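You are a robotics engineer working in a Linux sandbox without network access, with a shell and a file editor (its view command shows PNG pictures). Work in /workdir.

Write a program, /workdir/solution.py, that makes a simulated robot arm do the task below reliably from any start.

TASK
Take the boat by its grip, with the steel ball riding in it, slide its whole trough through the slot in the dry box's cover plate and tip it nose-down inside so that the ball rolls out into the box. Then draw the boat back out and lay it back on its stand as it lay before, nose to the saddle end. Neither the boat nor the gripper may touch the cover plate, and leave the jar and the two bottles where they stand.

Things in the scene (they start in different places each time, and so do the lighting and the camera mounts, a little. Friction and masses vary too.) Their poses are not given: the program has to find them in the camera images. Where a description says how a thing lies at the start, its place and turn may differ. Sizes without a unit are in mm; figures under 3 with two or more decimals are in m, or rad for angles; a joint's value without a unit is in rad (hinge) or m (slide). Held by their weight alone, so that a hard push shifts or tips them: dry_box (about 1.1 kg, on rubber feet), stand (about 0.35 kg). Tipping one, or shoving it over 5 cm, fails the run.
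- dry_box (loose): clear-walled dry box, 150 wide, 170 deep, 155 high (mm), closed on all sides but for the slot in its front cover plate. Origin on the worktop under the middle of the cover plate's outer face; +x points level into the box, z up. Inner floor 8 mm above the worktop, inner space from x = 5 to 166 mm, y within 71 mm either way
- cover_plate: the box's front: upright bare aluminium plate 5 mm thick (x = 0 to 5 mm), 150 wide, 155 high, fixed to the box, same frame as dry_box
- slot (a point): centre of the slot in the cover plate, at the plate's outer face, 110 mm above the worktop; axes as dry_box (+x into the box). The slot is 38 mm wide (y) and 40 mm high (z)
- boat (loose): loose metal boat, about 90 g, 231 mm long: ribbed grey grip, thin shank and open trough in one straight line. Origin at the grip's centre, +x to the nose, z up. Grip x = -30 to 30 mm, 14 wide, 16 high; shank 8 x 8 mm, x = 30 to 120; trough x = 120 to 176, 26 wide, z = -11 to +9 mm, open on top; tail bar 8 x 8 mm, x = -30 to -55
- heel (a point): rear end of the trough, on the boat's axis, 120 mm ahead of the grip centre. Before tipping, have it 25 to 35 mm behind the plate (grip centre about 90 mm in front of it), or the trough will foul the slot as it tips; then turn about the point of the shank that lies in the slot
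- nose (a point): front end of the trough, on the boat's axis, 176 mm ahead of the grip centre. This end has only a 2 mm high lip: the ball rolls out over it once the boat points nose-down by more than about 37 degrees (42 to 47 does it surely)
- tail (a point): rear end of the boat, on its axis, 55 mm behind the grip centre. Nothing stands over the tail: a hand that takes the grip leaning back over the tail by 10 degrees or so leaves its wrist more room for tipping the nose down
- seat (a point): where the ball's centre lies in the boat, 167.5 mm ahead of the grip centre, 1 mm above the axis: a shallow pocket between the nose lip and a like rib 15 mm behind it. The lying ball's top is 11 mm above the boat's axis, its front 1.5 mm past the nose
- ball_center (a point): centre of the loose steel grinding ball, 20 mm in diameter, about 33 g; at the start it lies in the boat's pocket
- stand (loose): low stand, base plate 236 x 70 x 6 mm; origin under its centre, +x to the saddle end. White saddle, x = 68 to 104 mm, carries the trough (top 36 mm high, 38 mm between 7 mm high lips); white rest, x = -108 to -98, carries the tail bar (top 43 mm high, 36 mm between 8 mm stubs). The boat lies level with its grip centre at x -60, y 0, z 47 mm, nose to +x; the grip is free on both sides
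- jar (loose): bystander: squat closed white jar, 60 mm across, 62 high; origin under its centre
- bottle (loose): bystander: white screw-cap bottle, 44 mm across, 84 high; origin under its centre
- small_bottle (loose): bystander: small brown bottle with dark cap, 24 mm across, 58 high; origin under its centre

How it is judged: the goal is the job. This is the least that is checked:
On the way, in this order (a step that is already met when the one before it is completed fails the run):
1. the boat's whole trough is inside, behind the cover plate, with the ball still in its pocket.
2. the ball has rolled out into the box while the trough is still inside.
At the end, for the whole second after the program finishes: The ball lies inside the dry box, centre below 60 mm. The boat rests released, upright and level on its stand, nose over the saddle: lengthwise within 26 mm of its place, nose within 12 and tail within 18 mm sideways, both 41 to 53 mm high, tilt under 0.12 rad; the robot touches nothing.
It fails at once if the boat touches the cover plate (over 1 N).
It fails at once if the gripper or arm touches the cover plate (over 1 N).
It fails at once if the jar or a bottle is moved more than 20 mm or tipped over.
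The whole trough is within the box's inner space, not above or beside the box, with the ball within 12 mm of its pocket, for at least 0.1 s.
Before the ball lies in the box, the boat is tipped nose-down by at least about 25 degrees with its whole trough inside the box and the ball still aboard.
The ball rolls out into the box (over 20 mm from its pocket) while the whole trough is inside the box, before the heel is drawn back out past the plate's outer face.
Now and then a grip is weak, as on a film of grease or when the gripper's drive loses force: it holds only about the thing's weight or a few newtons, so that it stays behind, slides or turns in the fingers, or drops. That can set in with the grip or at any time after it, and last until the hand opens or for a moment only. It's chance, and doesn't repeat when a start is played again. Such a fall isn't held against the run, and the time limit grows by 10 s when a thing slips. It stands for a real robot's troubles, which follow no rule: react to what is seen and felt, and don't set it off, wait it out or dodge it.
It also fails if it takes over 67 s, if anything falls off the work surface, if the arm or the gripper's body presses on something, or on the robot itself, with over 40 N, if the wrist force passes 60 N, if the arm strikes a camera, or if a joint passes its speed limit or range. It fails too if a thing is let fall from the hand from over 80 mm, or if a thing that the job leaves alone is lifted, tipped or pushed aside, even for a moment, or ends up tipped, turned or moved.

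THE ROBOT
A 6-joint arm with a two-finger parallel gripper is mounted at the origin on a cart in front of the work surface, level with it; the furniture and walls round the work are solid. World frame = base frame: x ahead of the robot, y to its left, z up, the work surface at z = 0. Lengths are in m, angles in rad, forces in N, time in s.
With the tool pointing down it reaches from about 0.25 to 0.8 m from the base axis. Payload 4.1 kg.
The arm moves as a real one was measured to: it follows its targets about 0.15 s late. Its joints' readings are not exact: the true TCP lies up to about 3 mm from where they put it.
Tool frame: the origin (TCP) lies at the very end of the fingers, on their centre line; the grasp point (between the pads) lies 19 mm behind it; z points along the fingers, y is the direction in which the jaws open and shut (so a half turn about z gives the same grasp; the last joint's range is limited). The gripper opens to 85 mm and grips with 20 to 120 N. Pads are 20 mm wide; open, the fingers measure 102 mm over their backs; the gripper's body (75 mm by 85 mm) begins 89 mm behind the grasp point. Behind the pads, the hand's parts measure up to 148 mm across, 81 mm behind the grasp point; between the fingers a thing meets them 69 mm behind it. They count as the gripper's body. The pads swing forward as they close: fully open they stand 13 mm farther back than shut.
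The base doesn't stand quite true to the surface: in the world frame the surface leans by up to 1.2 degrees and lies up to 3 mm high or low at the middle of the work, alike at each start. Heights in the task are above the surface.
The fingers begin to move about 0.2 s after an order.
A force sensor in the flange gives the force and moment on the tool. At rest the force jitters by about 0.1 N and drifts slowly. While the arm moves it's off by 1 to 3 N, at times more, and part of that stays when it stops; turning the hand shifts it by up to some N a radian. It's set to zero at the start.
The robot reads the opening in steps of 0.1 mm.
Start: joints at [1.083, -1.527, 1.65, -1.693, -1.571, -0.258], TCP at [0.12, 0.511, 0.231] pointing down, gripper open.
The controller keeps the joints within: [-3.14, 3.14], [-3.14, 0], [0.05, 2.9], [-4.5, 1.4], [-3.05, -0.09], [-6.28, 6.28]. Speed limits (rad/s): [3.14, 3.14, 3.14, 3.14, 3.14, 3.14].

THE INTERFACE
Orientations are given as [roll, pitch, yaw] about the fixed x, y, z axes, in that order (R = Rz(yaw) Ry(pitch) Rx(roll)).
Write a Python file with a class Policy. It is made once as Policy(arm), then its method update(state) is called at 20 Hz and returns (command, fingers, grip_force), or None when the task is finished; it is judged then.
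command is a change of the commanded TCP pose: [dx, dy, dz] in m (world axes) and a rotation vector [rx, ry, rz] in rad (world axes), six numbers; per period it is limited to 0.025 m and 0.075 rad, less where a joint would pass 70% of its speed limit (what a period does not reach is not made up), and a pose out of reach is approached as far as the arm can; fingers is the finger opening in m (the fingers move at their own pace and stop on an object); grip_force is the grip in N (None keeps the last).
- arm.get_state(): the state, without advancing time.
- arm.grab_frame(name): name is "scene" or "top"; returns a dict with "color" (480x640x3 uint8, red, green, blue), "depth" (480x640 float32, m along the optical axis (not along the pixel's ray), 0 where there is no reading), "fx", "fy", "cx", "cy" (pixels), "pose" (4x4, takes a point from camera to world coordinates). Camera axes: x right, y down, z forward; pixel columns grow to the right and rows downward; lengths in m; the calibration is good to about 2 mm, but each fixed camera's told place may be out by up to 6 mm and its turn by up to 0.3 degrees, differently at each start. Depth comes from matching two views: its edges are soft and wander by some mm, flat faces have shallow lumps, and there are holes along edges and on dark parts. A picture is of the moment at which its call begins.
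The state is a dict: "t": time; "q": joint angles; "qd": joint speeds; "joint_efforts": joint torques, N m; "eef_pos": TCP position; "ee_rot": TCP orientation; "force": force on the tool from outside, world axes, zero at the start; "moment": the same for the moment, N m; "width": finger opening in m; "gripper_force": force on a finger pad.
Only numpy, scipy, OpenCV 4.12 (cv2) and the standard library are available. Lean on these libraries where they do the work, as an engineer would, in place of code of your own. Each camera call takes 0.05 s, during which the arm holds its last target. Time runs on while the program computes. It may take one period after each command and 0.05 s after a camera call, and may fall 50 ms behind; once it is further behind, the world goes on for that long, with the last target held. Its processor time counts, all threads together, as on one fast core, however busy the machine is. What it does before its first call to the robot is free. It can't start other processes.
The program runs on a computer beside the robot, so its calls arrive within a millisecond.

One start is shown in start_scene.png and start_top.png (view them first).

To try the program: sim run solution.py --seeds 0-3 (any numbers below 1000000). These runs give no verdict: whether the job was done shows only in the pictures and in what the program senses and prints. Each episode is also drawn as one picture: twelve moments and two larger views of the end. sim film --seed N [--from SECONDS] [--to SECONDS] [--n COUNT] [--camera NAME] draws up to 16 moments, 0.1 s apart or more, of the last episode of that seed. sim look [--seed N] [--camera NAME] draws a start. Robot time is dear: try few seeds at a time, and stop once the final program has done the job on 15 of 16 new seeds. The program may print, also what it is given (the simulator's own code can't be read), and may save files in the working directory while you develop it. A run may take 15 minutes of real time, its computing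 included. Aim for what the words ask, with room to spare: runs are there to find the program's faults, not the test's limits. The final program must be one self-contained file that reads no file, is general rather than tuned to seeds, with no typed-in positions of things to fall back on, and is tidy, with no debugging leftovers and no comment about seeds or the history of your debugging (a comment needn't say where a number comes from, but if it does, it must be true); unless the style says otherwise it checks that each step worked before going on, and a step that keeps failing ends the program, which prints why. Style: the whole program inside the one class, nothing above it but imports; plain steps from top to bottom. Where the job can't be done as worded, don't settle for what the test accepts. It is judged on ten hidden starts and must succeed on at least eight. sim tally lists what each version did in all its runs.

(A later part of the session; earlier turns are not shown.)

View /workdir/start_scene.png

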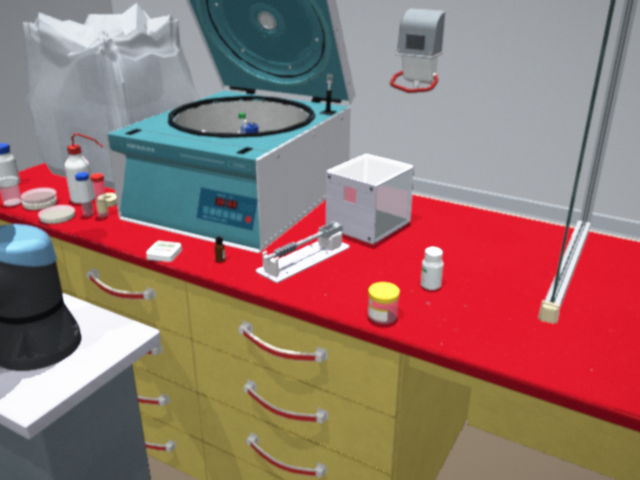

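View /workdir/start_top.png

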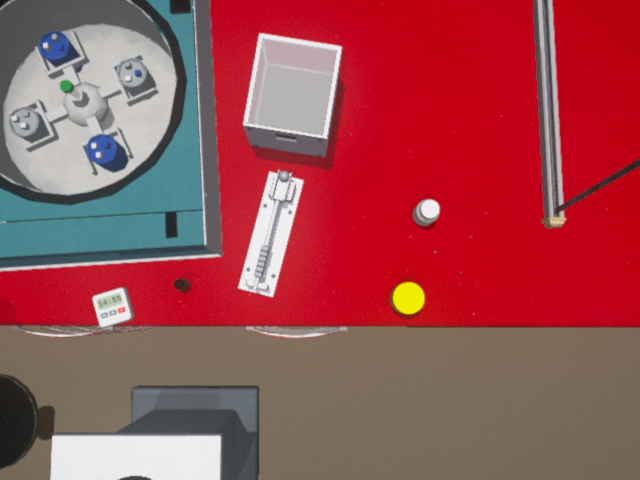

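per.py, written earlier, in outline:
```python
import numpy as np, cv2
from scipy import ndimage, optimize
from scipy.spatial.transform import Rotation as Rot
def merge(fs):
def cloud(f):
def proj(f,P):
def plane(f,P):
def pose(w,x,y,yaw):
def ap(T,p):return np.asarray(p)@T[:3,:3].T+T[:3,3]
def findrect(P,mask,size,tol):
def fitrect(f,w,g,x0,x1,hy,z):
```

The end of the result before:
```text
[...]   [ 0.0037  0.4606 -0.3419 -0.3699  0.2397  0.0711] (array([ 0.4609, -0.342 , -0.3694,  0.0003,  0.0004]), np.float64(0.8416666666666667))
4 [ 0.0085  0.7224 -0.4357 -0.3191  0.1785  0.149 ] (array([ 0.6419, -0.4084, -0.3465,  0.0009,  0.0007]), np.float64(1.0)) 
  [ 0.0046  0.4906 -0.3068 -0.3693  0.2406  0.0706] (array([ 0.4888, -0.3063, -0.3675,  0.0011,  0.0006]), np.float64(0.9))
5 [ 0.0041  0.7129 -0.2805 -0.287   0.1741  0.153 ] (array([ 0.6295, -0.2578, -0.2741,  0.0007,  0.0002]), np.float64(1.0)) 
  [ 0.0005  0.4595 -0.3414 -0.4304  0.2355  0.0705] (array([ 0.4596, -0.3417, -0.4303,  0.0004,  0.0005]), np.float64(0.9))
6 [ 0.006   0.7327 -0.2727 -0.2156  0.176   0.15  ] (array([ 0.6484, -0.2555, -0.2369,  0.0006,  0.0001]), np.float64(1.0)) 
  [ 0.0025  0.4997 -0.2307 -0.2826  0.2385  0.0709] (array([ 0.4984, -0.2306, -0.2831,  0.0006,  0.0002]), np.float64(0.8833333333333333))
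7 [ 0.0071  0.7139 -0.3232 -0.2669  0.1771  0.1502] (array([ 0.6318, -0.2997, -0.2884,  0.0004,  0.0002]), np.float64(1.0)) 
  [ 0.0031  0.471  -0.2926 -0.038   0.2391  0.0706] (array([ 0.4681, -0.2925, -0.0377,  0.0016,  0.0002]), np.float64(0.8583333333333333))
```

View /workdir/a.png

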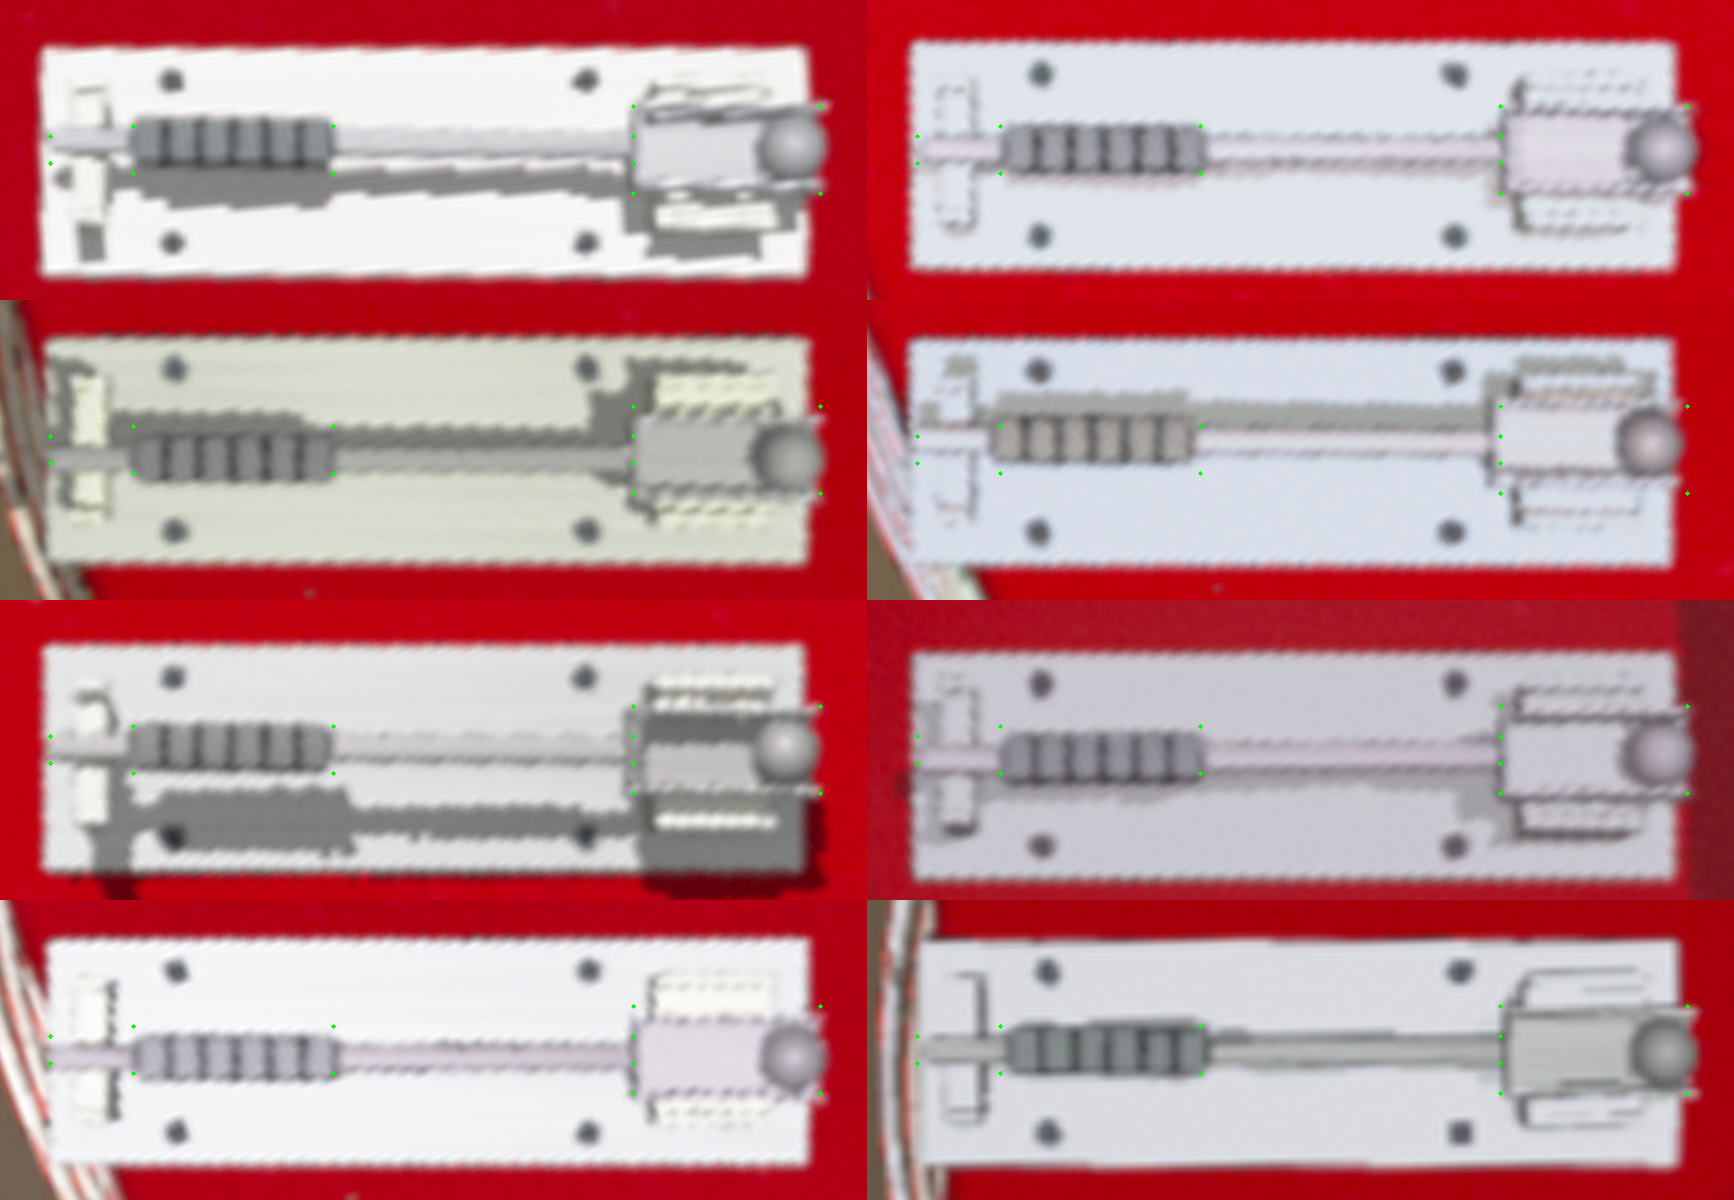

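```bash
cd /workdir; (sed '/^if __name__/,$d' per.py; cat <<'E'
import pickle
class Policy:
    def __init__(s, arm):
        s.arm=arm;s.g=s.run();s.w=.085;s.f=100;s.log=[];s.pics=[]
    def update(s, st):
        s.st=st;s.log.append((st,getattr(s,'cmd',None)))
        return next(s.g,None)
    def tcp(s):
        T=np.eye(4);T[:3,:3]=Rot.from_euler('xyz',s.st['ee_rot']).as_matrix();T[:3,3]=s.st['eef_pos'];return T
    def step(s,T):
        d=np.r_[T[:3,3]-s.cmd[:3,3],Rot.from_matrix(T[:3,:3]@s.cmd[:3,:3].T).as_rotvec()];s.cmd=T
        return d,s.w,s.f
    def path(s,fn,dur):
        n=int(dur*20)
        for i in range(1,n+1):
            u=i/n;yield s.step(fn(u**3*(10-15*u+6*u*u)))
    def move(s,B,dur):
        A=s.cmd;rv=Rot.from_matrix(B[:3,:3]@A[:3,:3].T).as_rotvec()
        def fn(u):
            T=np.eye(4);T[:3,:3]=Rot.from_rotvec(rv*u).as_matrix()@A[:3,:3];T[:3,3]=A[:3,3]*(1-u)+B[:3,3]*u;return T
        yield from s.path(fn,dur)
    def wait(s,t):
        for i in range(int(t*20)):yield s.step(s.cmd)
    def pic(s,name):
        yield from s.wait(.5)
        print(name,s.st['t'],np.round((s.tcp()-s.cmd)[:3,3]*1e3,2),np.round(s.st['q'],2),s.st['force'].round(2),s.st['moment'].round(3),s.st['width'],s.st['gripper_force'])
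        s.pics.append((name,s.st,{n:merge([s.arm.grab_frame(n) for i in range(2)]) for n in('top','scene')}))
    def run(s):
        s.cmd=s.tcp();yield from s.pic('start')
        w,b,_,pb,ps=survey(s.pics[0][2]['top'])
        S=pose(w,*ps[0][:3]);B=pose(w,*pb[0][:3]);S[2,3]=0;B[2,3]=0
        def hand(F,p,lean):
            H=np.eye(4);H[:3,:3]=Rot.from_euler('xyz',[np.pi,-np.radians(lean),0]).as_matrix();H[:3,3]=p+.019*H[:3,2];return F@H
        G=hand(S,[-.05,0,.2],0);A=s.cmd
        a0=np.arctan2(A[1,3],A[0,3]);a1=np.arctan2(G[1,3],G[0,3]);r0=np.hypot(*A[:2,3]);r1=np.hypot(*G[:2,3])
        rv=Rot.from_matrix(G[:3,:3]@A[:3,:3].T).as_rotvec()
        def fn(u):
            T=np.eye(4);T[:3,:3]=Rot.from_rotvec(rv*u).as_matrix()@A[:3,:3];b=min(1,1.3*np.sin(np.pi*u))
            a=a0+(a1-a0)*u;r=(r0+(r1-r0)*u)*(1-b)+.37*b;T[:3,3]=r*np.cos(a),r*np.sin(a),(A[2,3]*(1-u)+G[2,3]*u)*(1-b)+.3*b;return T
        s.w=.04
        yield from s.path(fn,5)
        for lean in (15,25,35):
            yield from s.move(hand(S,[-.05,0,.1],lean),1.5);yield from s.pic('l%d'%lean)
        s.w=0;yield from s.wait(.5);yield from s.pic('shut')
        s.w=.04;yield from s.wait(.5)
        yield from s.move(hand(S,[-.05,0,.047],25),1.5);yield from s.pic('at')
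        s.w=0;yield from s.wait(.7);yield from s.pic('grip')
        yield from s.move(hand(S,[-.05,0,.11],25),1.5);yield from s.pic('lift')
        yield from s.move(hand(B,[-.19,0,.11],25),2);yield from s.pic('front')
        pickle.dump((s.pics,s.log,S,B,w),open('/workdir/data/h%.3f.pkl'%S[0,3],'wb'))
E
) > ex.py; sim run ex.py --seeds 0-1; ls data pics
```

```text
seed 0: stopped at 21.19 s: the arm or the gripper's body pressed on something with over 40 N (gripper body on centrifuge_c8) (21.19 s, 0.06 s of it while the program computed)
  peaks (forces smoothed over 0.04 s; joint_speed as a share of its limit): {'wrist_N': 43.95, 'joint_speed': 0.22}
  printed:
    start 0.5 [ 0.01  0.   -0.01] [ 1.08 -1.53  1.65 -1.69 -1.57 -0.26] [ 0.02 -0.08  0.  ] [-0.002 -0.007  0.005] 0.08501900000000001 0.0
    l15 7.7583 [-0.    0.01  0.  ] [-0.81 -1.6   2.21 -2.38 -1.41 -0.7 ] [ 5.73 -6.8   1.78] [-0.172  0.219 -0.13 ] 0.039955000000000004 0.0
    l25 9.9583 [-0.    0.02 -0.  ] [-0.89 -1.65  2.35 -2.58 -1.27 -0.76] [ 5.24 -7.1   3.22] [-0.119  0.499 -0.164] 0.039955000000000004 0.0
    l35 12.1583 [ 0.    0.02 -0.  ] [-0.99 -1.66  2.48 -2.8  -1.11 -0.8 ] [ 4.69 -6.41  4.11] [-0.051  0.745 -0.194] 0.039955000000000004 0.0
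    shut 13.3583 [-0.  0.  0.] [-0.99 -1.66  2.48 -2.8  -1.11 -0.8 ] [ 4.66 -6.47  4.09] [-0.052  0.748 -0.193] 0.0 0.0
    at 16.0583 [0.   0.01 0.  ] [-0.89 -1.52  2.42 -2.78 -1.27 -0.76] [ 5.61 -6.71  3.04] [-0.103  0.491 -0.157] 0.039955000000000004 0.0
    grip 17.4583 [ 0.29 -0.22  0.43] [-0.89 -1.52  2.42 -2.78 -1.27 -0.76] [ 4.83 -6.39  7.48] [-0.149  0.058 -0.125] 0.008384 101.02468141936697
    lift 19.6583 [-0.12  0.09 -0.18] [-0.89 -1.67  2.34 -2.55 -1.27 -0.76] [ 4.92 -6.35  0.9 ] [-0.091  0.798 -0.164] 0.008384 100.56808956549503
seed 1: stopped at 22.55 s: the program stopped with an error, or used up its computing time (22.55 s, 0.05 s of it while the program computed)
  peaks (forces smoothed over 0.04 s; joint_speed as a share of its limit): {'wrist_N': 5.82, 'joint_speed': 0.24}
  printed:
    Traceback (most recent call last):
      File "/workdir/ex.py", line 60, in update
        return next(s.g,None)
      File "/workdir/ex.py", line 103, in run
        pickle.dump((s.pics,s.log,S,B,w),open('/workdir/data/h%.3f.pkl'%S[0,3],'wb'))
        ~~~~~~~~~~~^^^^^^^^^^^^^^^^^^^^^^^^^^^^^^^^^^^^^^^^^^^^^^^^^^^^^^^^^^^^^^^^^^
    OSError: [Errno 27] File too large
    start 0.5 [0.01 0.   0.01] [ 1.08 -1.53  1.65 -1.69 -1.57 -0.26] [ 0.18 -0.06  0.22] [ 0.008 -0.003 -0.   ] 0.08501900000000001 0.0
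    l15 7.75 [ 0. -0.  0.] [-1.01 -1.53  2.14 -2.37 -1.4  -0.75] [-7.25  0.97 -0.15] [ 0.106  0.421 -0.046] 0.039955000000000004 0.0
    l25 9.95 [ 0.  0. -0.] [-1.09 -1.57  2.27 -2.57 -1.25 -0.8 ] [-7.58  1.5  -1.06] [ 0.179  0.687 -0.046] 0.039955000000000004 0.0
    l35 12.15 [ 0.   -0.01  0.  ] [-1.19 -1.58  2.4  -2.78 -1.1  -0.85] [-7.71  1.33 -2.29] [ 0.248  0.938 -0.052] 0.039955000000000004 0.0
    shut 13.35 [-0.   -0.01  0.01] [-1.19 -1.58  2.4  -2.78 -1.1  -0.85] [-7.47  1.47 -1.94] [ 0.254  0.935 -0.053] 0.0 0.0
    at 16.05 [0.01 0.   0.  ] [-1.1  -1.45  2.34 -2.75 -1.25 -0.8 ] [-7.6   1.46 -1.24] [ 0.185  0.7   -0.049] 0.039955000000000004 0.0
    grip 17.45 [ 0.26 -0.27  0.45] [-1.1  -1.45  2.34 -2.75 -1.25 -0.8 ] [-8.08  1.81  3.75] [0.113 0.212 0.022] 0.008515 100.85950852691894
    lift 19.65 [-0.08  0.07 -0.14] [-1.09 -1.59  2.26 -2.53 -1.25 -0.8 ] [-6.98  1.26 -3.11] [ 0.241  0.918 -0.054] 0.008515 100.39820917139878
    front 22.35 [-0.09  0.05 -0.13] [-1.   -1.64  2.29 -2.47 -1.22 -0.92] [-6.9  -0.04 -2.35] [ 0.038  0.942 -0.053] 0.0074670000000000005 104.4517821399495
seed 0 drawn, picture: /workdir/pics/film_10_0.png
seed 1 drawn, picture: /workdir/pics/film_10_1.png
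2 run
data:
h0.464.pkl
s0.pkl
s1.pkl
s2.pkl
s3.pkl
s4.pkl
s5.pkl
s6.pkl
s7.pkl

pics:
film_10_0.png
film_10_1.png
```

View /workdir/pics/film_10_0.png

View /workdir/pics/film_10_1.png

```bash
cd /workdir; ls -l data/h*
```

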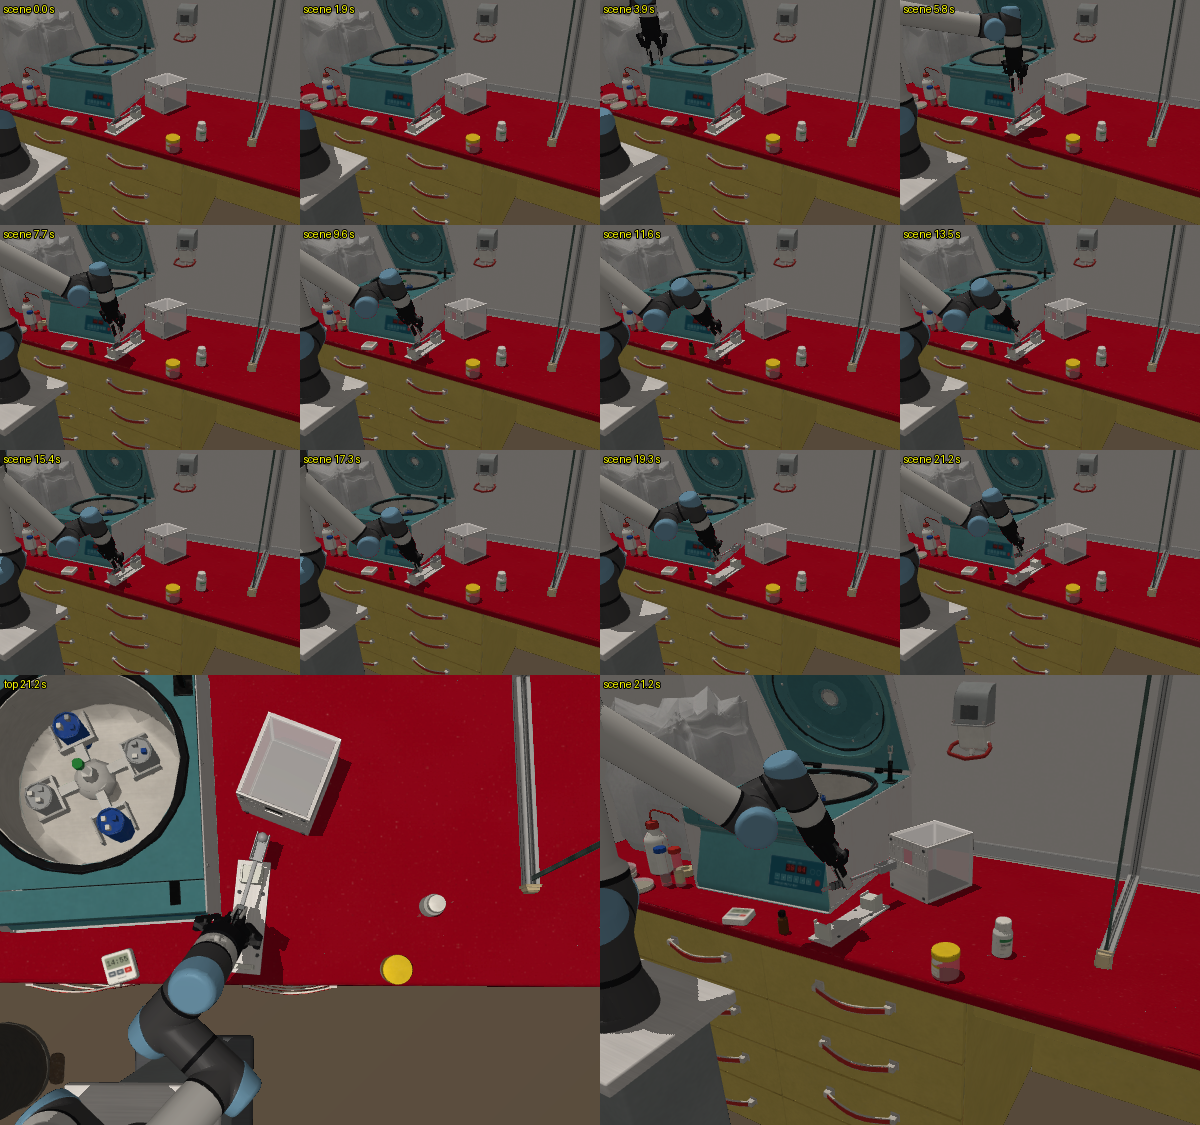

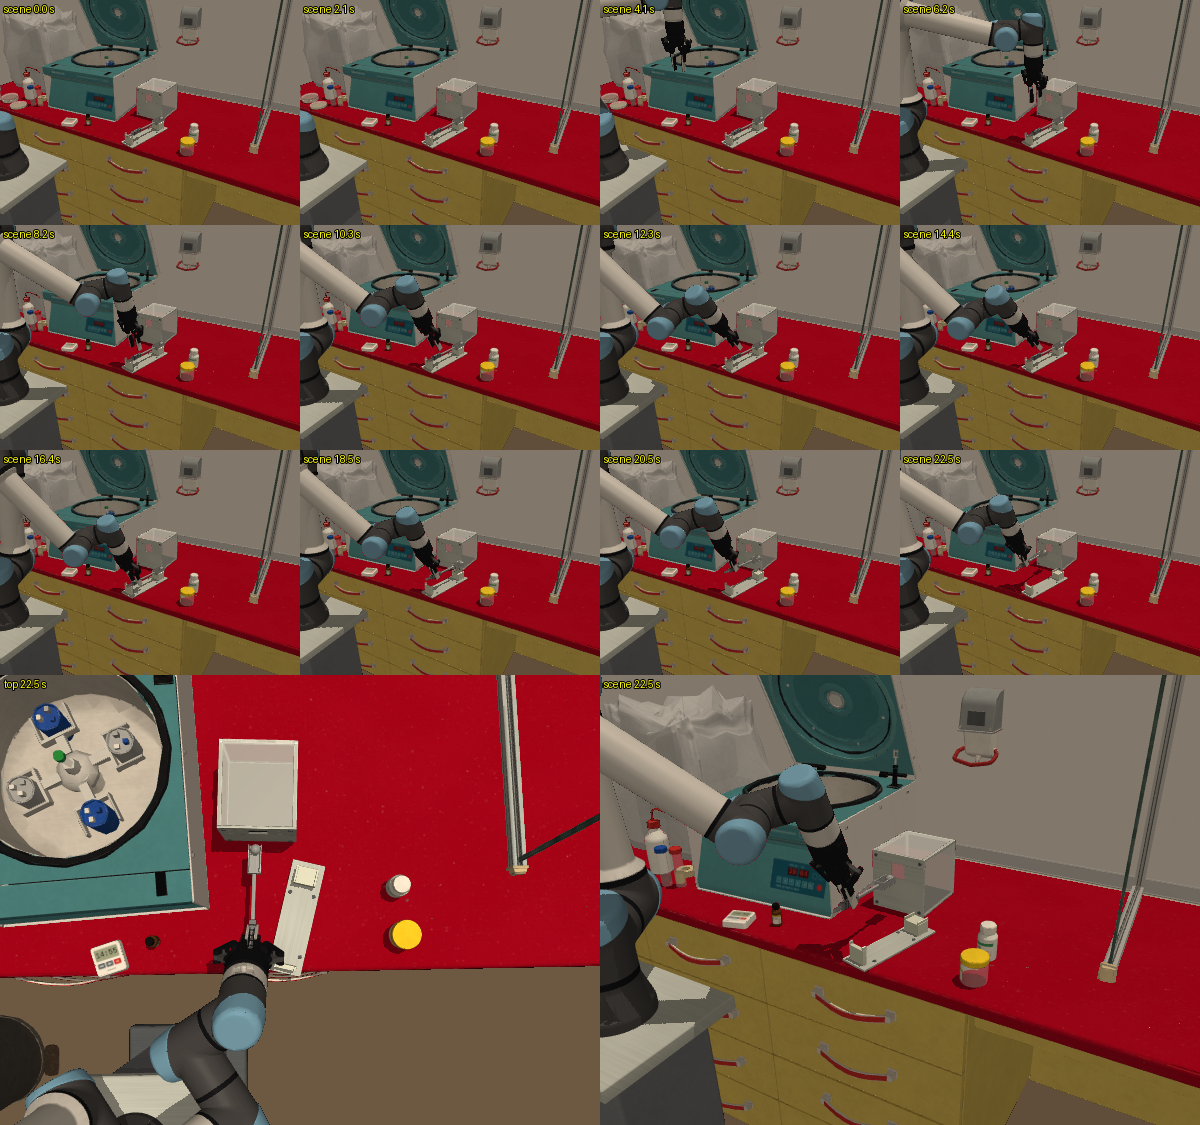

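```text
-rw-r--r-- 1 agent agent 67108864 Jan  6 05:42 data/h0.464.pkl
```

```bash
cd /workdir; rm data/h0*; python3 - <<'E'
s=open('ex.py').read()
s=s.replace("        pickle.dump((s.pics","        for p in s.pics:\n            for f in p[2].values():f['color']=f['color'].round().astype(np.uint8);f['depth']=f['depth'].astype(np.float32)\n        pickle.dump((s.pics")
s=s.replace("s.f=100","s.f=60").replace("for lean in (15,25,35)","for lean in (25,35)").replace("-.19,0,.11","-.2,0,.11")
open('ex.py','w').write(s)
E
sim run ex.py --seeds 4-5; ls -l data/h*
```

```text
seed 4: ran (21.67 s, 0.07 s of it while the program computed)
  peaks (forces smoothed over 0.04 s; joint_speed as a share of its limit): {'wrist_N': 3.2, 'joint_speed': 0.32}
  printed:
    start 0.5 [ 0.01 -0.   -0.01] [ 1.08 -1.53  1.65 -1.69 -1.57 -0.26] [0.05 0.07 0.25] [0.001 0.001 0.003] 0.08501900000000001 0.0
    l25 7.7667 [ 0.01 -0.01  0.01] [-0.96 -1.57  2.29 -2.66 -1.34 -0.56] [ 0.94  5.31 -0.88] [0.438 0.628 0.008] 0.039955000000000004 0.0
    l35 9.9667 [ 0.01 -0.01  0.01] [-1.04 -1.57  2.43 -2.93 -1.22 -0.58] [ 1.23  4.73 -1.03] [0.516 0.878 0.041] 0.039955000000000004 0.0
    shut 11.1667 [ 0.    0.01 -0.01] [-1.04 -1.57  2.43 -2.93 -1.22 -0.58] [ 0.82  4.73 -1.05] [0.517 0.882 0.027] 0.0 0.0
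    at 13.8667 [0.01 0.01 0.  ] [-0.97 -1.44  2.35 -2.84 -1.34 -0.56] [ 1.2   5.13 -0.95] [0.431 0.628 0.011] 0.039955000000000004 0.0
    grip 15.2667 [ 0.17 -0.15  0.26] [-0.97 -1.44  2.35 -2.84 -1.34 -0.56] [1.01 5.5  1.51] [0.321 0.344 0.024] 0.010611 61.11480637183149
    lift 17.4667 [-0.1   0.09 -0.18] [-0.96 -1.59  2.28 -2.63 -1.34 -0.56] [ 0.78  5.33 -2.58] [0.534 0.894 0.012] 0.010611 60.749729102028596
    front 20.1667 [-0.1   0.09 -0.19] [-1.02 -1.49  2.17 -2.6  -1.32 -0.63] [ 0.82  5.91 -2.47] [0.526 0.906 0.006] 0.010611 60.75163935547948
seed 5: ran (21.66 s, 0.06 s of it while the program computed)
  peaks (forces smoothed over 0.04 s; joint_speed as a share of its limit): {'wrist_N': 3.23, 'joint_speed': 0.32}
  printed:
    start 0.5 [ 0.01 -0.01 -0.01] [ 1.08 -1.53  1.65 -1.69 -1.57 -0.26] [ 0.04  0.14 -0.03] [0.004 0.    0.007] 0.08501900000000001 0.0
    l25 7.7583 [ 0.01 -0.    0.  ] [-1.06 -1.58  2.3  -2.65 -1.33 -0.58] [ 1.46 -1.22  0.53] [ 0.235  0.543 -0.065] 0.039955000000000004 0.0
    l35 9.9583 [ 0.01  0.01 -0.01] [-1.13 -1.58  2.44 -2.92 -1.2  -0.61] [ 0.74 -0.85  0.93] [ 0.373  0.812 -0.042] 0.039955000000000004 0.0
    shut 11.1583 [ 0.01 -0.   -0.01] [-1.13 -1.58  2.44 -2.92 -1.2  -0.61] [ 0.75 -0.78  0.78] [ 0.38   0.813 -0.049] 0.0 0.0
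    at 13.8583 [ 0.01  0.   -0.01] [-1.06 -1.45  2.36 -2.84 -1.33 -0.58] [ 1.49 -1.43  0.22] [ 0.23   0.53  -0.079] 0.039955000000000004 0.0
    grip 15.2583 [ 0.15 -0.2   0.27] [-1.06 -1.45  2.36 -2.84 -1.33 -0.58] [ 1.61 -1.82  2.86] [ 0.02   0.232 -0.126] 0.010742000000000002 60.923934309903416
    lift 17.4583 [-0.11  0.11 -0.22] [-1.05 -1.6   2.29 -2.62 -1.33 -0.58] [ 1.15 -1.43 -1.53] [ 0.334  0.826 -0.059] 0.010742000000000002 60.602148571560974
    front 20.1583 [-0.12  0.08 -0.2 ] [-0.86 -1.71  2.39 -2.61 -1.34 -0.54] [ 1.25 -2.05 -0.89] [ 0.183  0.864 -0.068] 0.010742000000000002 60.594844754450605
seed 4 drawn, picture: /workdir/pics/film_12_4.png
seed 5 drawn, picture: /workdir/pics/film_12_5.png
2 run
-rw-r--r-- 1 agent agent 34643152 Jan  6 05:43 data/h0.460.pkl
-rw-r--r-- 1 agent agent 34643152 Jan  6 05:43 data/h0.489.pkl
```

```bash
cd /workdir; cat > v4.py <<'E'
import pickle,sys
from per import *
pics,log,S,B,w=pickle.load(open(sys.argv[1],'rb'))
R=[[],[]]
for name,st,fr in pics[1:]:
    if name=='grip':continue
    for k,n in enumerate(('top','scene')):
        f=fr[n];u,v=proj(f,st['eef_pos']);u0,v0=int(u)-(35 if k==0 else 30),int(v)-(110 if k==0 else 60)
        im=f['color'][v0:v0+(160 if k==0 else 100),u0:u0+(70 if k==0 else 105),::-1]
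        im=(255*(im/255)**.7).astype(np.uint8);z=4 if k==0 else 5.34
        im=cv2.resize(im,None,fx=z,fy=z,interpolation=cv2.INTER_CUBIC)
        cv2.circle(im,(int((u-u0+.5)*z),int((v-v0+.5)*z)),2,(0,255,0),-1);cv2.putText(im,name,(5,20),0,.7,(0,255,255));R[k].append(im)
a=np.hstack(R[0]);b=np.vstack([np.hstack(R[1][:3]),np.hstack(R[1][3:])])[:,:1680]
cv2.imwrite('a.png',np.vstack([a,b]))
E
python3 v4.py data/h0.489.pkl
```

View /workdir/a.png

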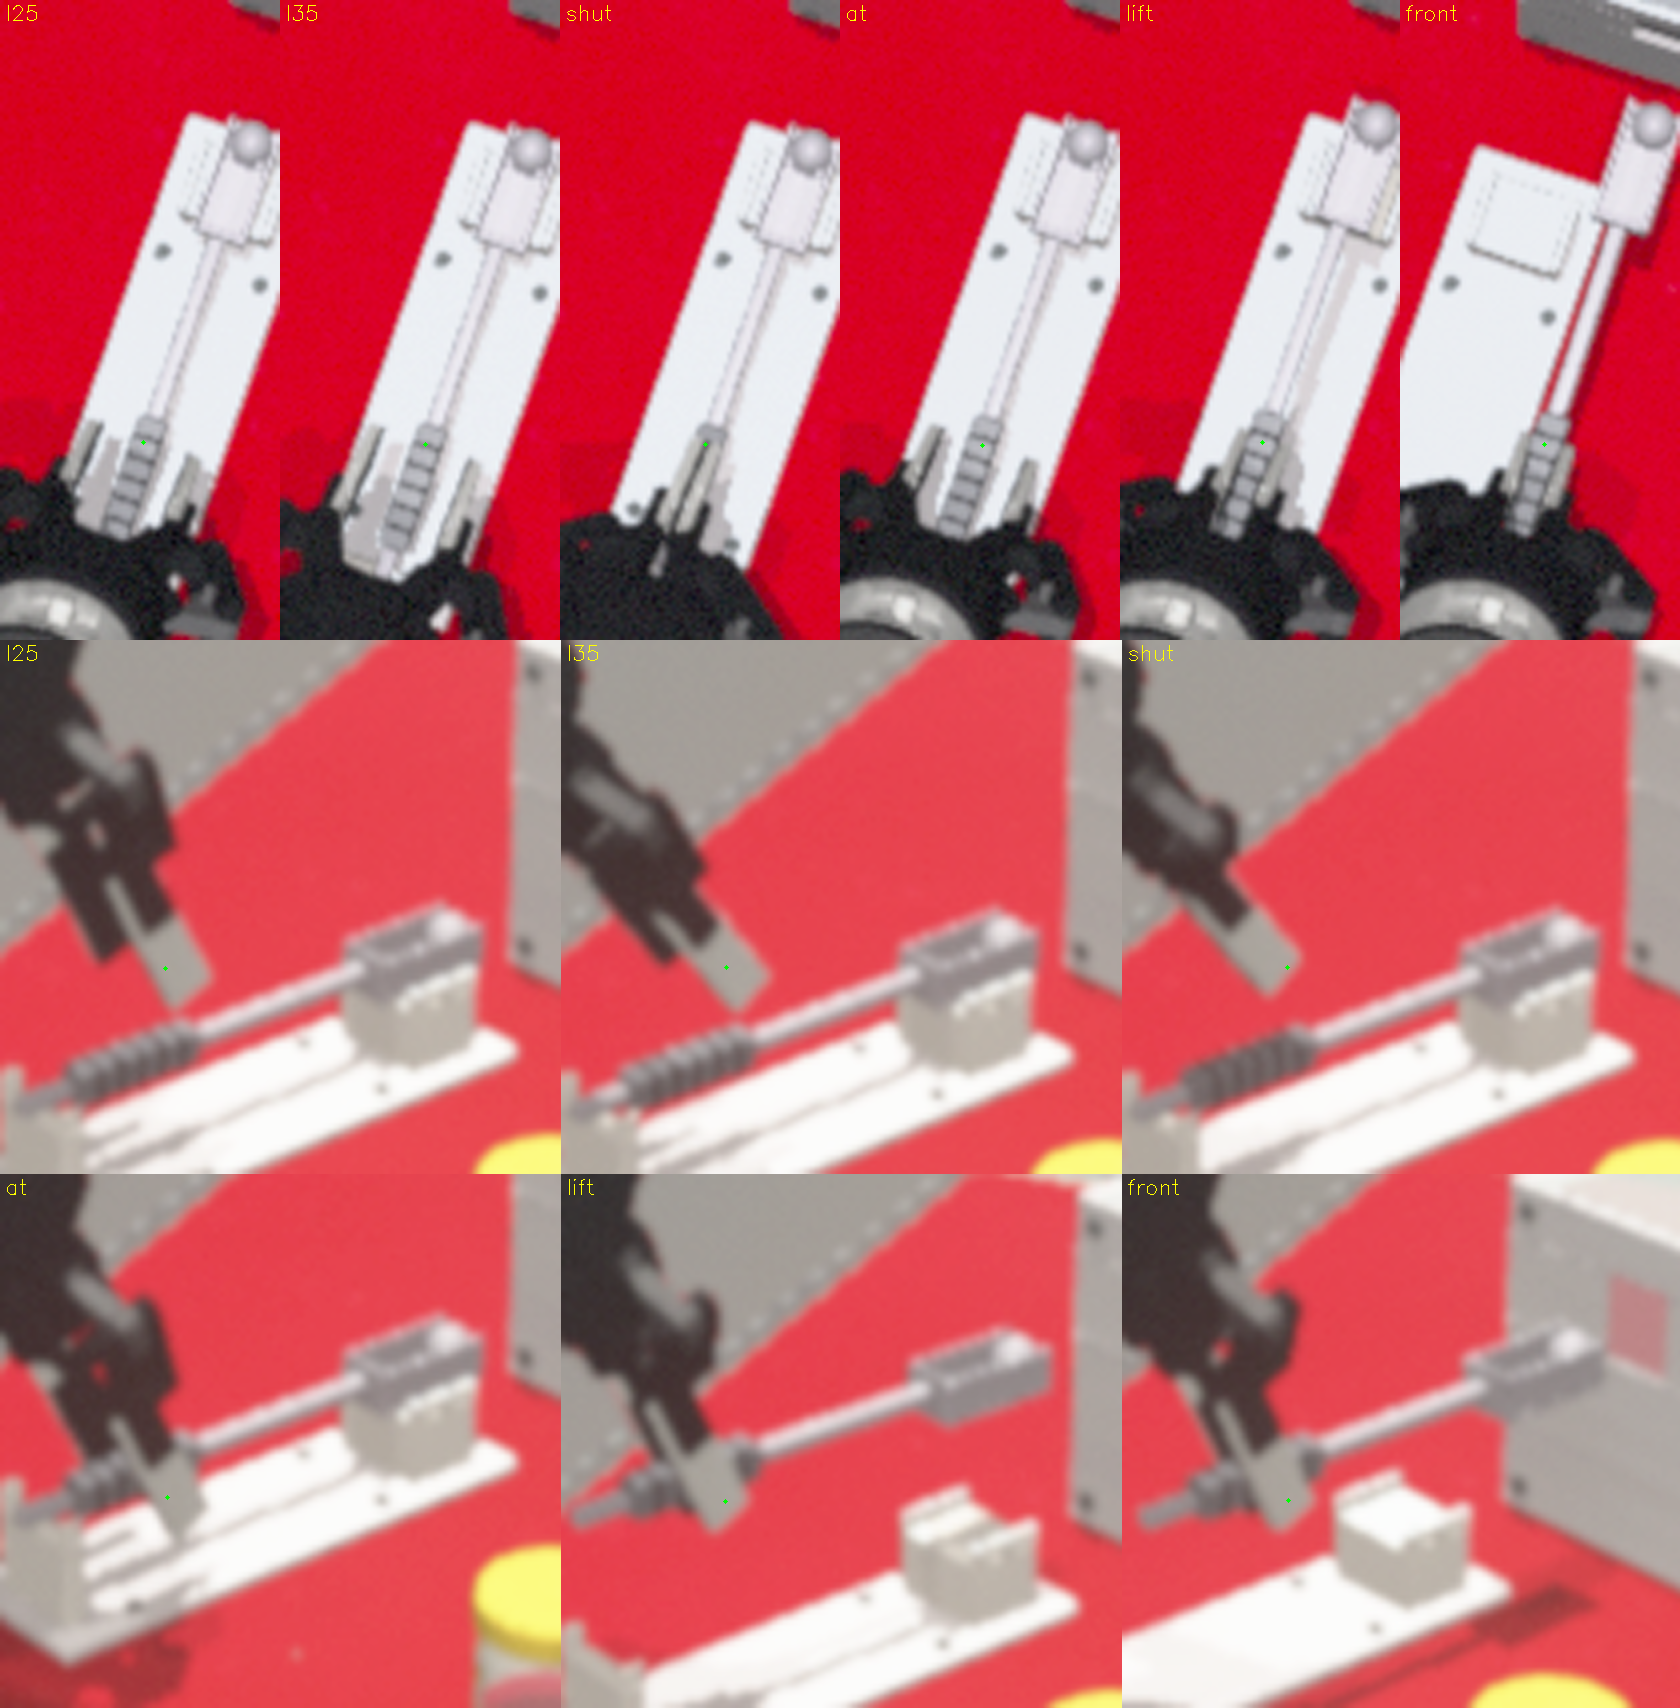

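```bash
cd /workdir; cat > tr.py <<'E'
from per import *
import pickle,time,glob
np.set_printoptions(suppress=True,precision=2,linewidth=160)
def tensor(f):
    c=np.sqrt(f['color'].astype(np.float32));gx=cv2.Scharr(c,-1,1,0)/32;gy=cv2.Scharr(c,-1,0,1)/32
    return np.dstack([(gx*gx).sum(2),(gx*gy).sum(2),(gy*gy).sum(2)])
def boxedges(x0,x1,hy,z0,z1,eye,step=.003):
    lo,hi=np.array([x0,-hy,z0]),np.array([x1,hy,z1]);out=[]
    for a in range(3):
        b,c=(a+1)%3,(a+2)%3
        for sb in(0,1):
            for sc in(0,1):
                p=lo.copy();p[b]=(lo,hi)[sb][b];p[c]=(lo,hi)[sc][c]
                v=eye-p;v/=np.linalg.norm(v)
                if max(v[b]*(2*sb-1),v[c]*(2*sc-1))<.3 or abs(v[a])>.9:continue
                for t in np.arange(lo[a]+step/2,hi[a],step):
                    q=p.copy();q[a]=t;out.append(np.r_[q,np.eye(3)[a]])
    return out
def model(eye,held,ball):
    E=boxedges(.03,.12,.004,-.004,.004,eye)+boxedges(.12,.176,.013,-.011,.009,eye)
    if not held:
        E+=boxedges(-.03,.03,.007,-.008,.008,eye)+boxedges(-.055,-.03,.004,-.004,.004,eye)
    if ball:
        c=np.array([.1675,0,.001]);v=eye-c;v/=np.linalg.norm(v);a=np.cross(v,[1,0,0]);a/=np.linalg.norm(a);b=np.cross(v,a)
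        for t in np.arange(0,6.28,.2):
            p=c+.01*(a*np.cos(t)+b*np.sin(t))
            if p[2]>-.002:E.append(np.r_[p,-a*np.sin(t)+b*np.cos(t)])
    return np.array(E)
def offs(T,p):
    p=np.atleast_2d(p);M=np.tile(np.eye(4),(len(p),1,1));R=Rot.from_rotvec(np.c_[0*p[:,0],p[:,3],p[:,4]]).as_matrix();M[:,:3,:3]=R
    c=np.array([.1,0,0]);M[:,:3,3]=p[:,:3]+c-R@c;return T@M
def strength(f,J,E,Ts):
    P=E[:,:3]@Ts[:,:3,:3].transpose(0,2,1)+Ts[:,None,:3,3];uv=proj(f,P);t=proj(f,P+.001*E[:,3:]@Ts[:,:3,:3].transpose(0,2,1))-uv
    t/=np.linalg.norm(t,axis=-1,keepdims=True);j=cv2.remap(J,uv.astype(np.float32),None,cv2.INTER_LINEAR)
    a=j[...,0]*t[...,1]**2-2*j[...,1]*t[...,0]*t[...,1]+j[...,2]*t[...,0]**2;b=j[...,0]+j[...,2]-a
    e=np.sqrt(np.maximum(a,0))-np.sqrt(np.maximum(b,0));e=np.maximum(e,0)
    return e/(e+.7)
def track(fs,T,span,held,ball=True):
    V=[(f,tensor(f),model(ap(np.linalg.inv(T),f['pose'][:3,3]),held,ball)) for f in fs]
    cost=lambda p:-sum(strength(f,J,E,offs(T,p.T)).mean(1) for f,J,E in V)/len(V)
    r=optimize.differential_evolution(cost,[(-s,s) for s in span],vectorized=True,updating='deferred',popsize=16,maxiter=50,tol=.001,polish=False,seed=0)
    return r.x,-r.fun,offs(T,r.x)[0],V
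def align(f,S,B):
    J=tensor(f);V=[(boxedges(-.118,.118,.035,.006,.006,ap(np.linalg.inv(S),f['pose'][:3,3])),S),(boxedges(0,.17,.075,0,.155,ap(np.linalg.inv(B),f['pose'][:3,3]),.006),B)]
    res=[]
    for E,T in V:
        E=np.array(E);g=np.mgrid[-10:10.1:.25,-10:10.1:.25].reshape(2,-1).T
        Ts=np.tile(T,(len(g),1,1));d=((T[:3,3]-f['pose'][:3,3])@f['pose'][:3,2]);Ts[:,:3,3]+=g@f['pose'][:3,:2].T*d/f['fx']
        sc=strength(f,J,E,Ts).mean(1);res.append(sc);print('   al',g[sc.argmax()],round(sc.max(),2),end='')
    b=g[sum(res).argmax()];print(b);f=dict(f);f['cx']+=b[0];f['cy']+=b[1];return b
def draw(V,T):
    o=[]
    for f,J,E in V:
        uv=proj(f,ap(T,E[:,:3]));c=proj(f,ap(T,[.06,0,0])).astype(int);im=f['color'][c[1]-70:c[1]+70,c[0]-60:c[0]+60,::-1].astype(np.uint8)
        im=cv2.resize(im,None,fx=3.5,fy=3.5,interpolation=cv2.INTER_CUBIC)
        for p in (uv-c+[60.5,70.5])*3.5:cv2.circle(im,(int(p[0]),int(p[1])),0,(0,255,0),-1)
        o.append(im)
    return np.hstack(o)
def tl(x,y,z):T=np.eye(4);T[:3,3]=x,y,z;return T
if __name__=='__main__':
  ims=[]
  for i in range(8):
    st,fr=pickle.load(open(f'data/s{i}.pkl','rb'));f=merge(fr['top']);g=merge(fr['scene'])
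    f['depth']*=f['pose'][2,3]/(f['pose'][2,3]-plane(f,cloud(f))@[.55,-.3,1])
    w,b,s,pb,ps=survey(f);S=pose(w,*ps[0][:3]);B=pose(w,*pb[0][:3])
    d=align(g,S,B);g['cx']+=d[0];g['cy']+=d[1]
    t=time.time();p,sc,T,V=track([f,g],S@tl(-.06,0,.047),[.012,.012,.012,.1,.1],False);print(i,p*[1e3,1e3,1e3,57,57],sc,time.time()-t);ims.append(draw(V,T))
    p,sc,T,V=track([f,g],S@tl(-.06,0,.047),[.012,.012,.012,.1,.1],True);print(i,p*[1e3,1e3,1e3,57,57],sc)
  cv2.imwrite('a.png',np.hstack([np.vstack(ims[:4]),np.vstack(ims[4:])]));ims=[]
  for fn in glob.glob('data/h*'):
    pics=pickle.load(open(fn,'rb'))[0];f,g=pics[0][2]['top'],pics[0][2]['scene']
    f['depth']*=f['pose'][2,3]/(f['pose'][2,3]-plane(f,cloud(f))@[.55,-.3,1])
    w,b,s,pb,ps=survey(f);S=pose(w,*ps[0][:3]);B=pose(w,*pb[0][:3]);d=align(g,S,B)
    for name,st,fr in pics[-4:]:
        f,g=fr['top'],fr['scene'];g['cx']+=d[0];g['cy']+=d[1]
        H=tl(*st['eef_pos']);H[:3,:3]=Rot.from_euler('xyz',st['ee_rot']).as_matrix()
        if name=='at':K=np.linalg.inv(H)@S@tl(-.06,0,.047)
        p,sc,T,V=track([f,g],H@K,[.012,.012,.02,.2,.05],True);print(name,p*[1e3,1e3,1e3,57,57],sc);ims.append(draw(V,T))
  cv2.imwrite('b.png',np.hstack([np.vstack(ims[:4]),np.vstack(ims[4:])]))
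E
OMP_NUM_THREADS=1 python3 tr.py
```

View /workdir/a.png

```text
   al [0. 2.] 0.65   al [1.25 1.  ] 0.58[1.   1.25]
0 [-0.42  1.69  2.27 -0.18  0.07] 0.4798774088443055 0.1892530918121338
0 [-1.86 -1.45  7.65  2.97  2.35] 0.5196459247056927
   al [3.5 1.5] 0.67   al [3.75 0.25] 0.57[3.75 0.75]
1 [ 0.06 -2.94 -0.26  0.43  0.38] 0.4351615432655134 0.21951651573181152
1 [-0.17 -2.18  4.67  1.74  1.99] 0.4626196116832929
   al [-3.25  2.5 ] 0.66   al [-2.25  1.25] 0.59[-2.5  2. ]
2 [-1.87 -0.32  0.99  0.33 -0.61] 0.4879729823853618 0.20076823234558105
2 [-1.94 -0.38  3.44  2.83 -0.6 ] 0.47962000740104604
   al [-3.5  1. ] 0.7   al [-2.75  0.25] 0.62[-2.75  0.5 ]
3 [-0.21 -2.18  0.18 -0.06 -0.06] 0.5113148157800831 0.20959711074829102
3 [ 0.53 -2.12  3.36  2.93  0.48] 0.5252527522159169
   al [-0.25  1.25] 0.69   al [0. 0.] 0.61[0.   0.75]
4 [ 1.04  1.84  2.34 -1.11  1.06] 0.4965989836172767 0.21813297271728516
4 [ 0.7   1.38  3.99  1.15 -0.4 ] 0.5224924830069564
   al [-0.75  1.5 ] 0.69   al [-1.   0.5] 0.59[-0.75  1.25]
5 [-3.07  1.54  4.72  0.34 -0.79] 0.4864803567517909 0.230515718460083
5 [-1.67  7.89  1.08 -0.04 -2.59] 0.5290218839372365
   al [-2.5 -1. ] 0.67   al [-1.25 -1.5 ] 0.56[-1.75 -1.5 ]
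6 [ 0.52 -1.07  0.89  1.89  1.3 ] 0.46380986400329893 0.21185874938964844
6 [ 0.33 -0.8   3.37  2.84  0.05] 0.49115351013536923
   al [-1.25  3.5 ] 0.69   al [0.25 2.5 ] 0.6[-0.25  2.75]
7 [ 2.   -0.1   1.76  0.14 -0.23] 0.5267829824314477 0.20953750610351562
7 [ 1.77 -1.24  2.48  0.67  1.08] 0.5358689445940248
   al [-0.25  1.25] 0.69   al [0. 0.] 0.61[0.   0.75]
at [ 0.79  1.35  3.86  0.98 -0.4 ] 0.5216489271167298
grip [ 1.03  0.22  3.5   0.68 -0.83] 0.513861971285295
lift [ 1.24  0.03  2.35  1.66 -1.05] 0.5349215188225824
front [ 0.5  -1.18  2.23  2.5  -0.73] 0.6099862388057373
   al [0.   1.25] 0.69   al [-1.   0.5] 0.59[-0.5  1. ]
at [-0.05  7.87  0.56  0.2  -2.57] 0.5356268490768257
grip [ 0.03  4.67  0.6   0.14 -2.48] 0.5287621920428589
lift [-0.67 -1.57  3.41  2.47  1.54] 0.4732375080607616
front [-0.42 -1.69  3.72  2.06  0.69] 0.5914564870163665
```

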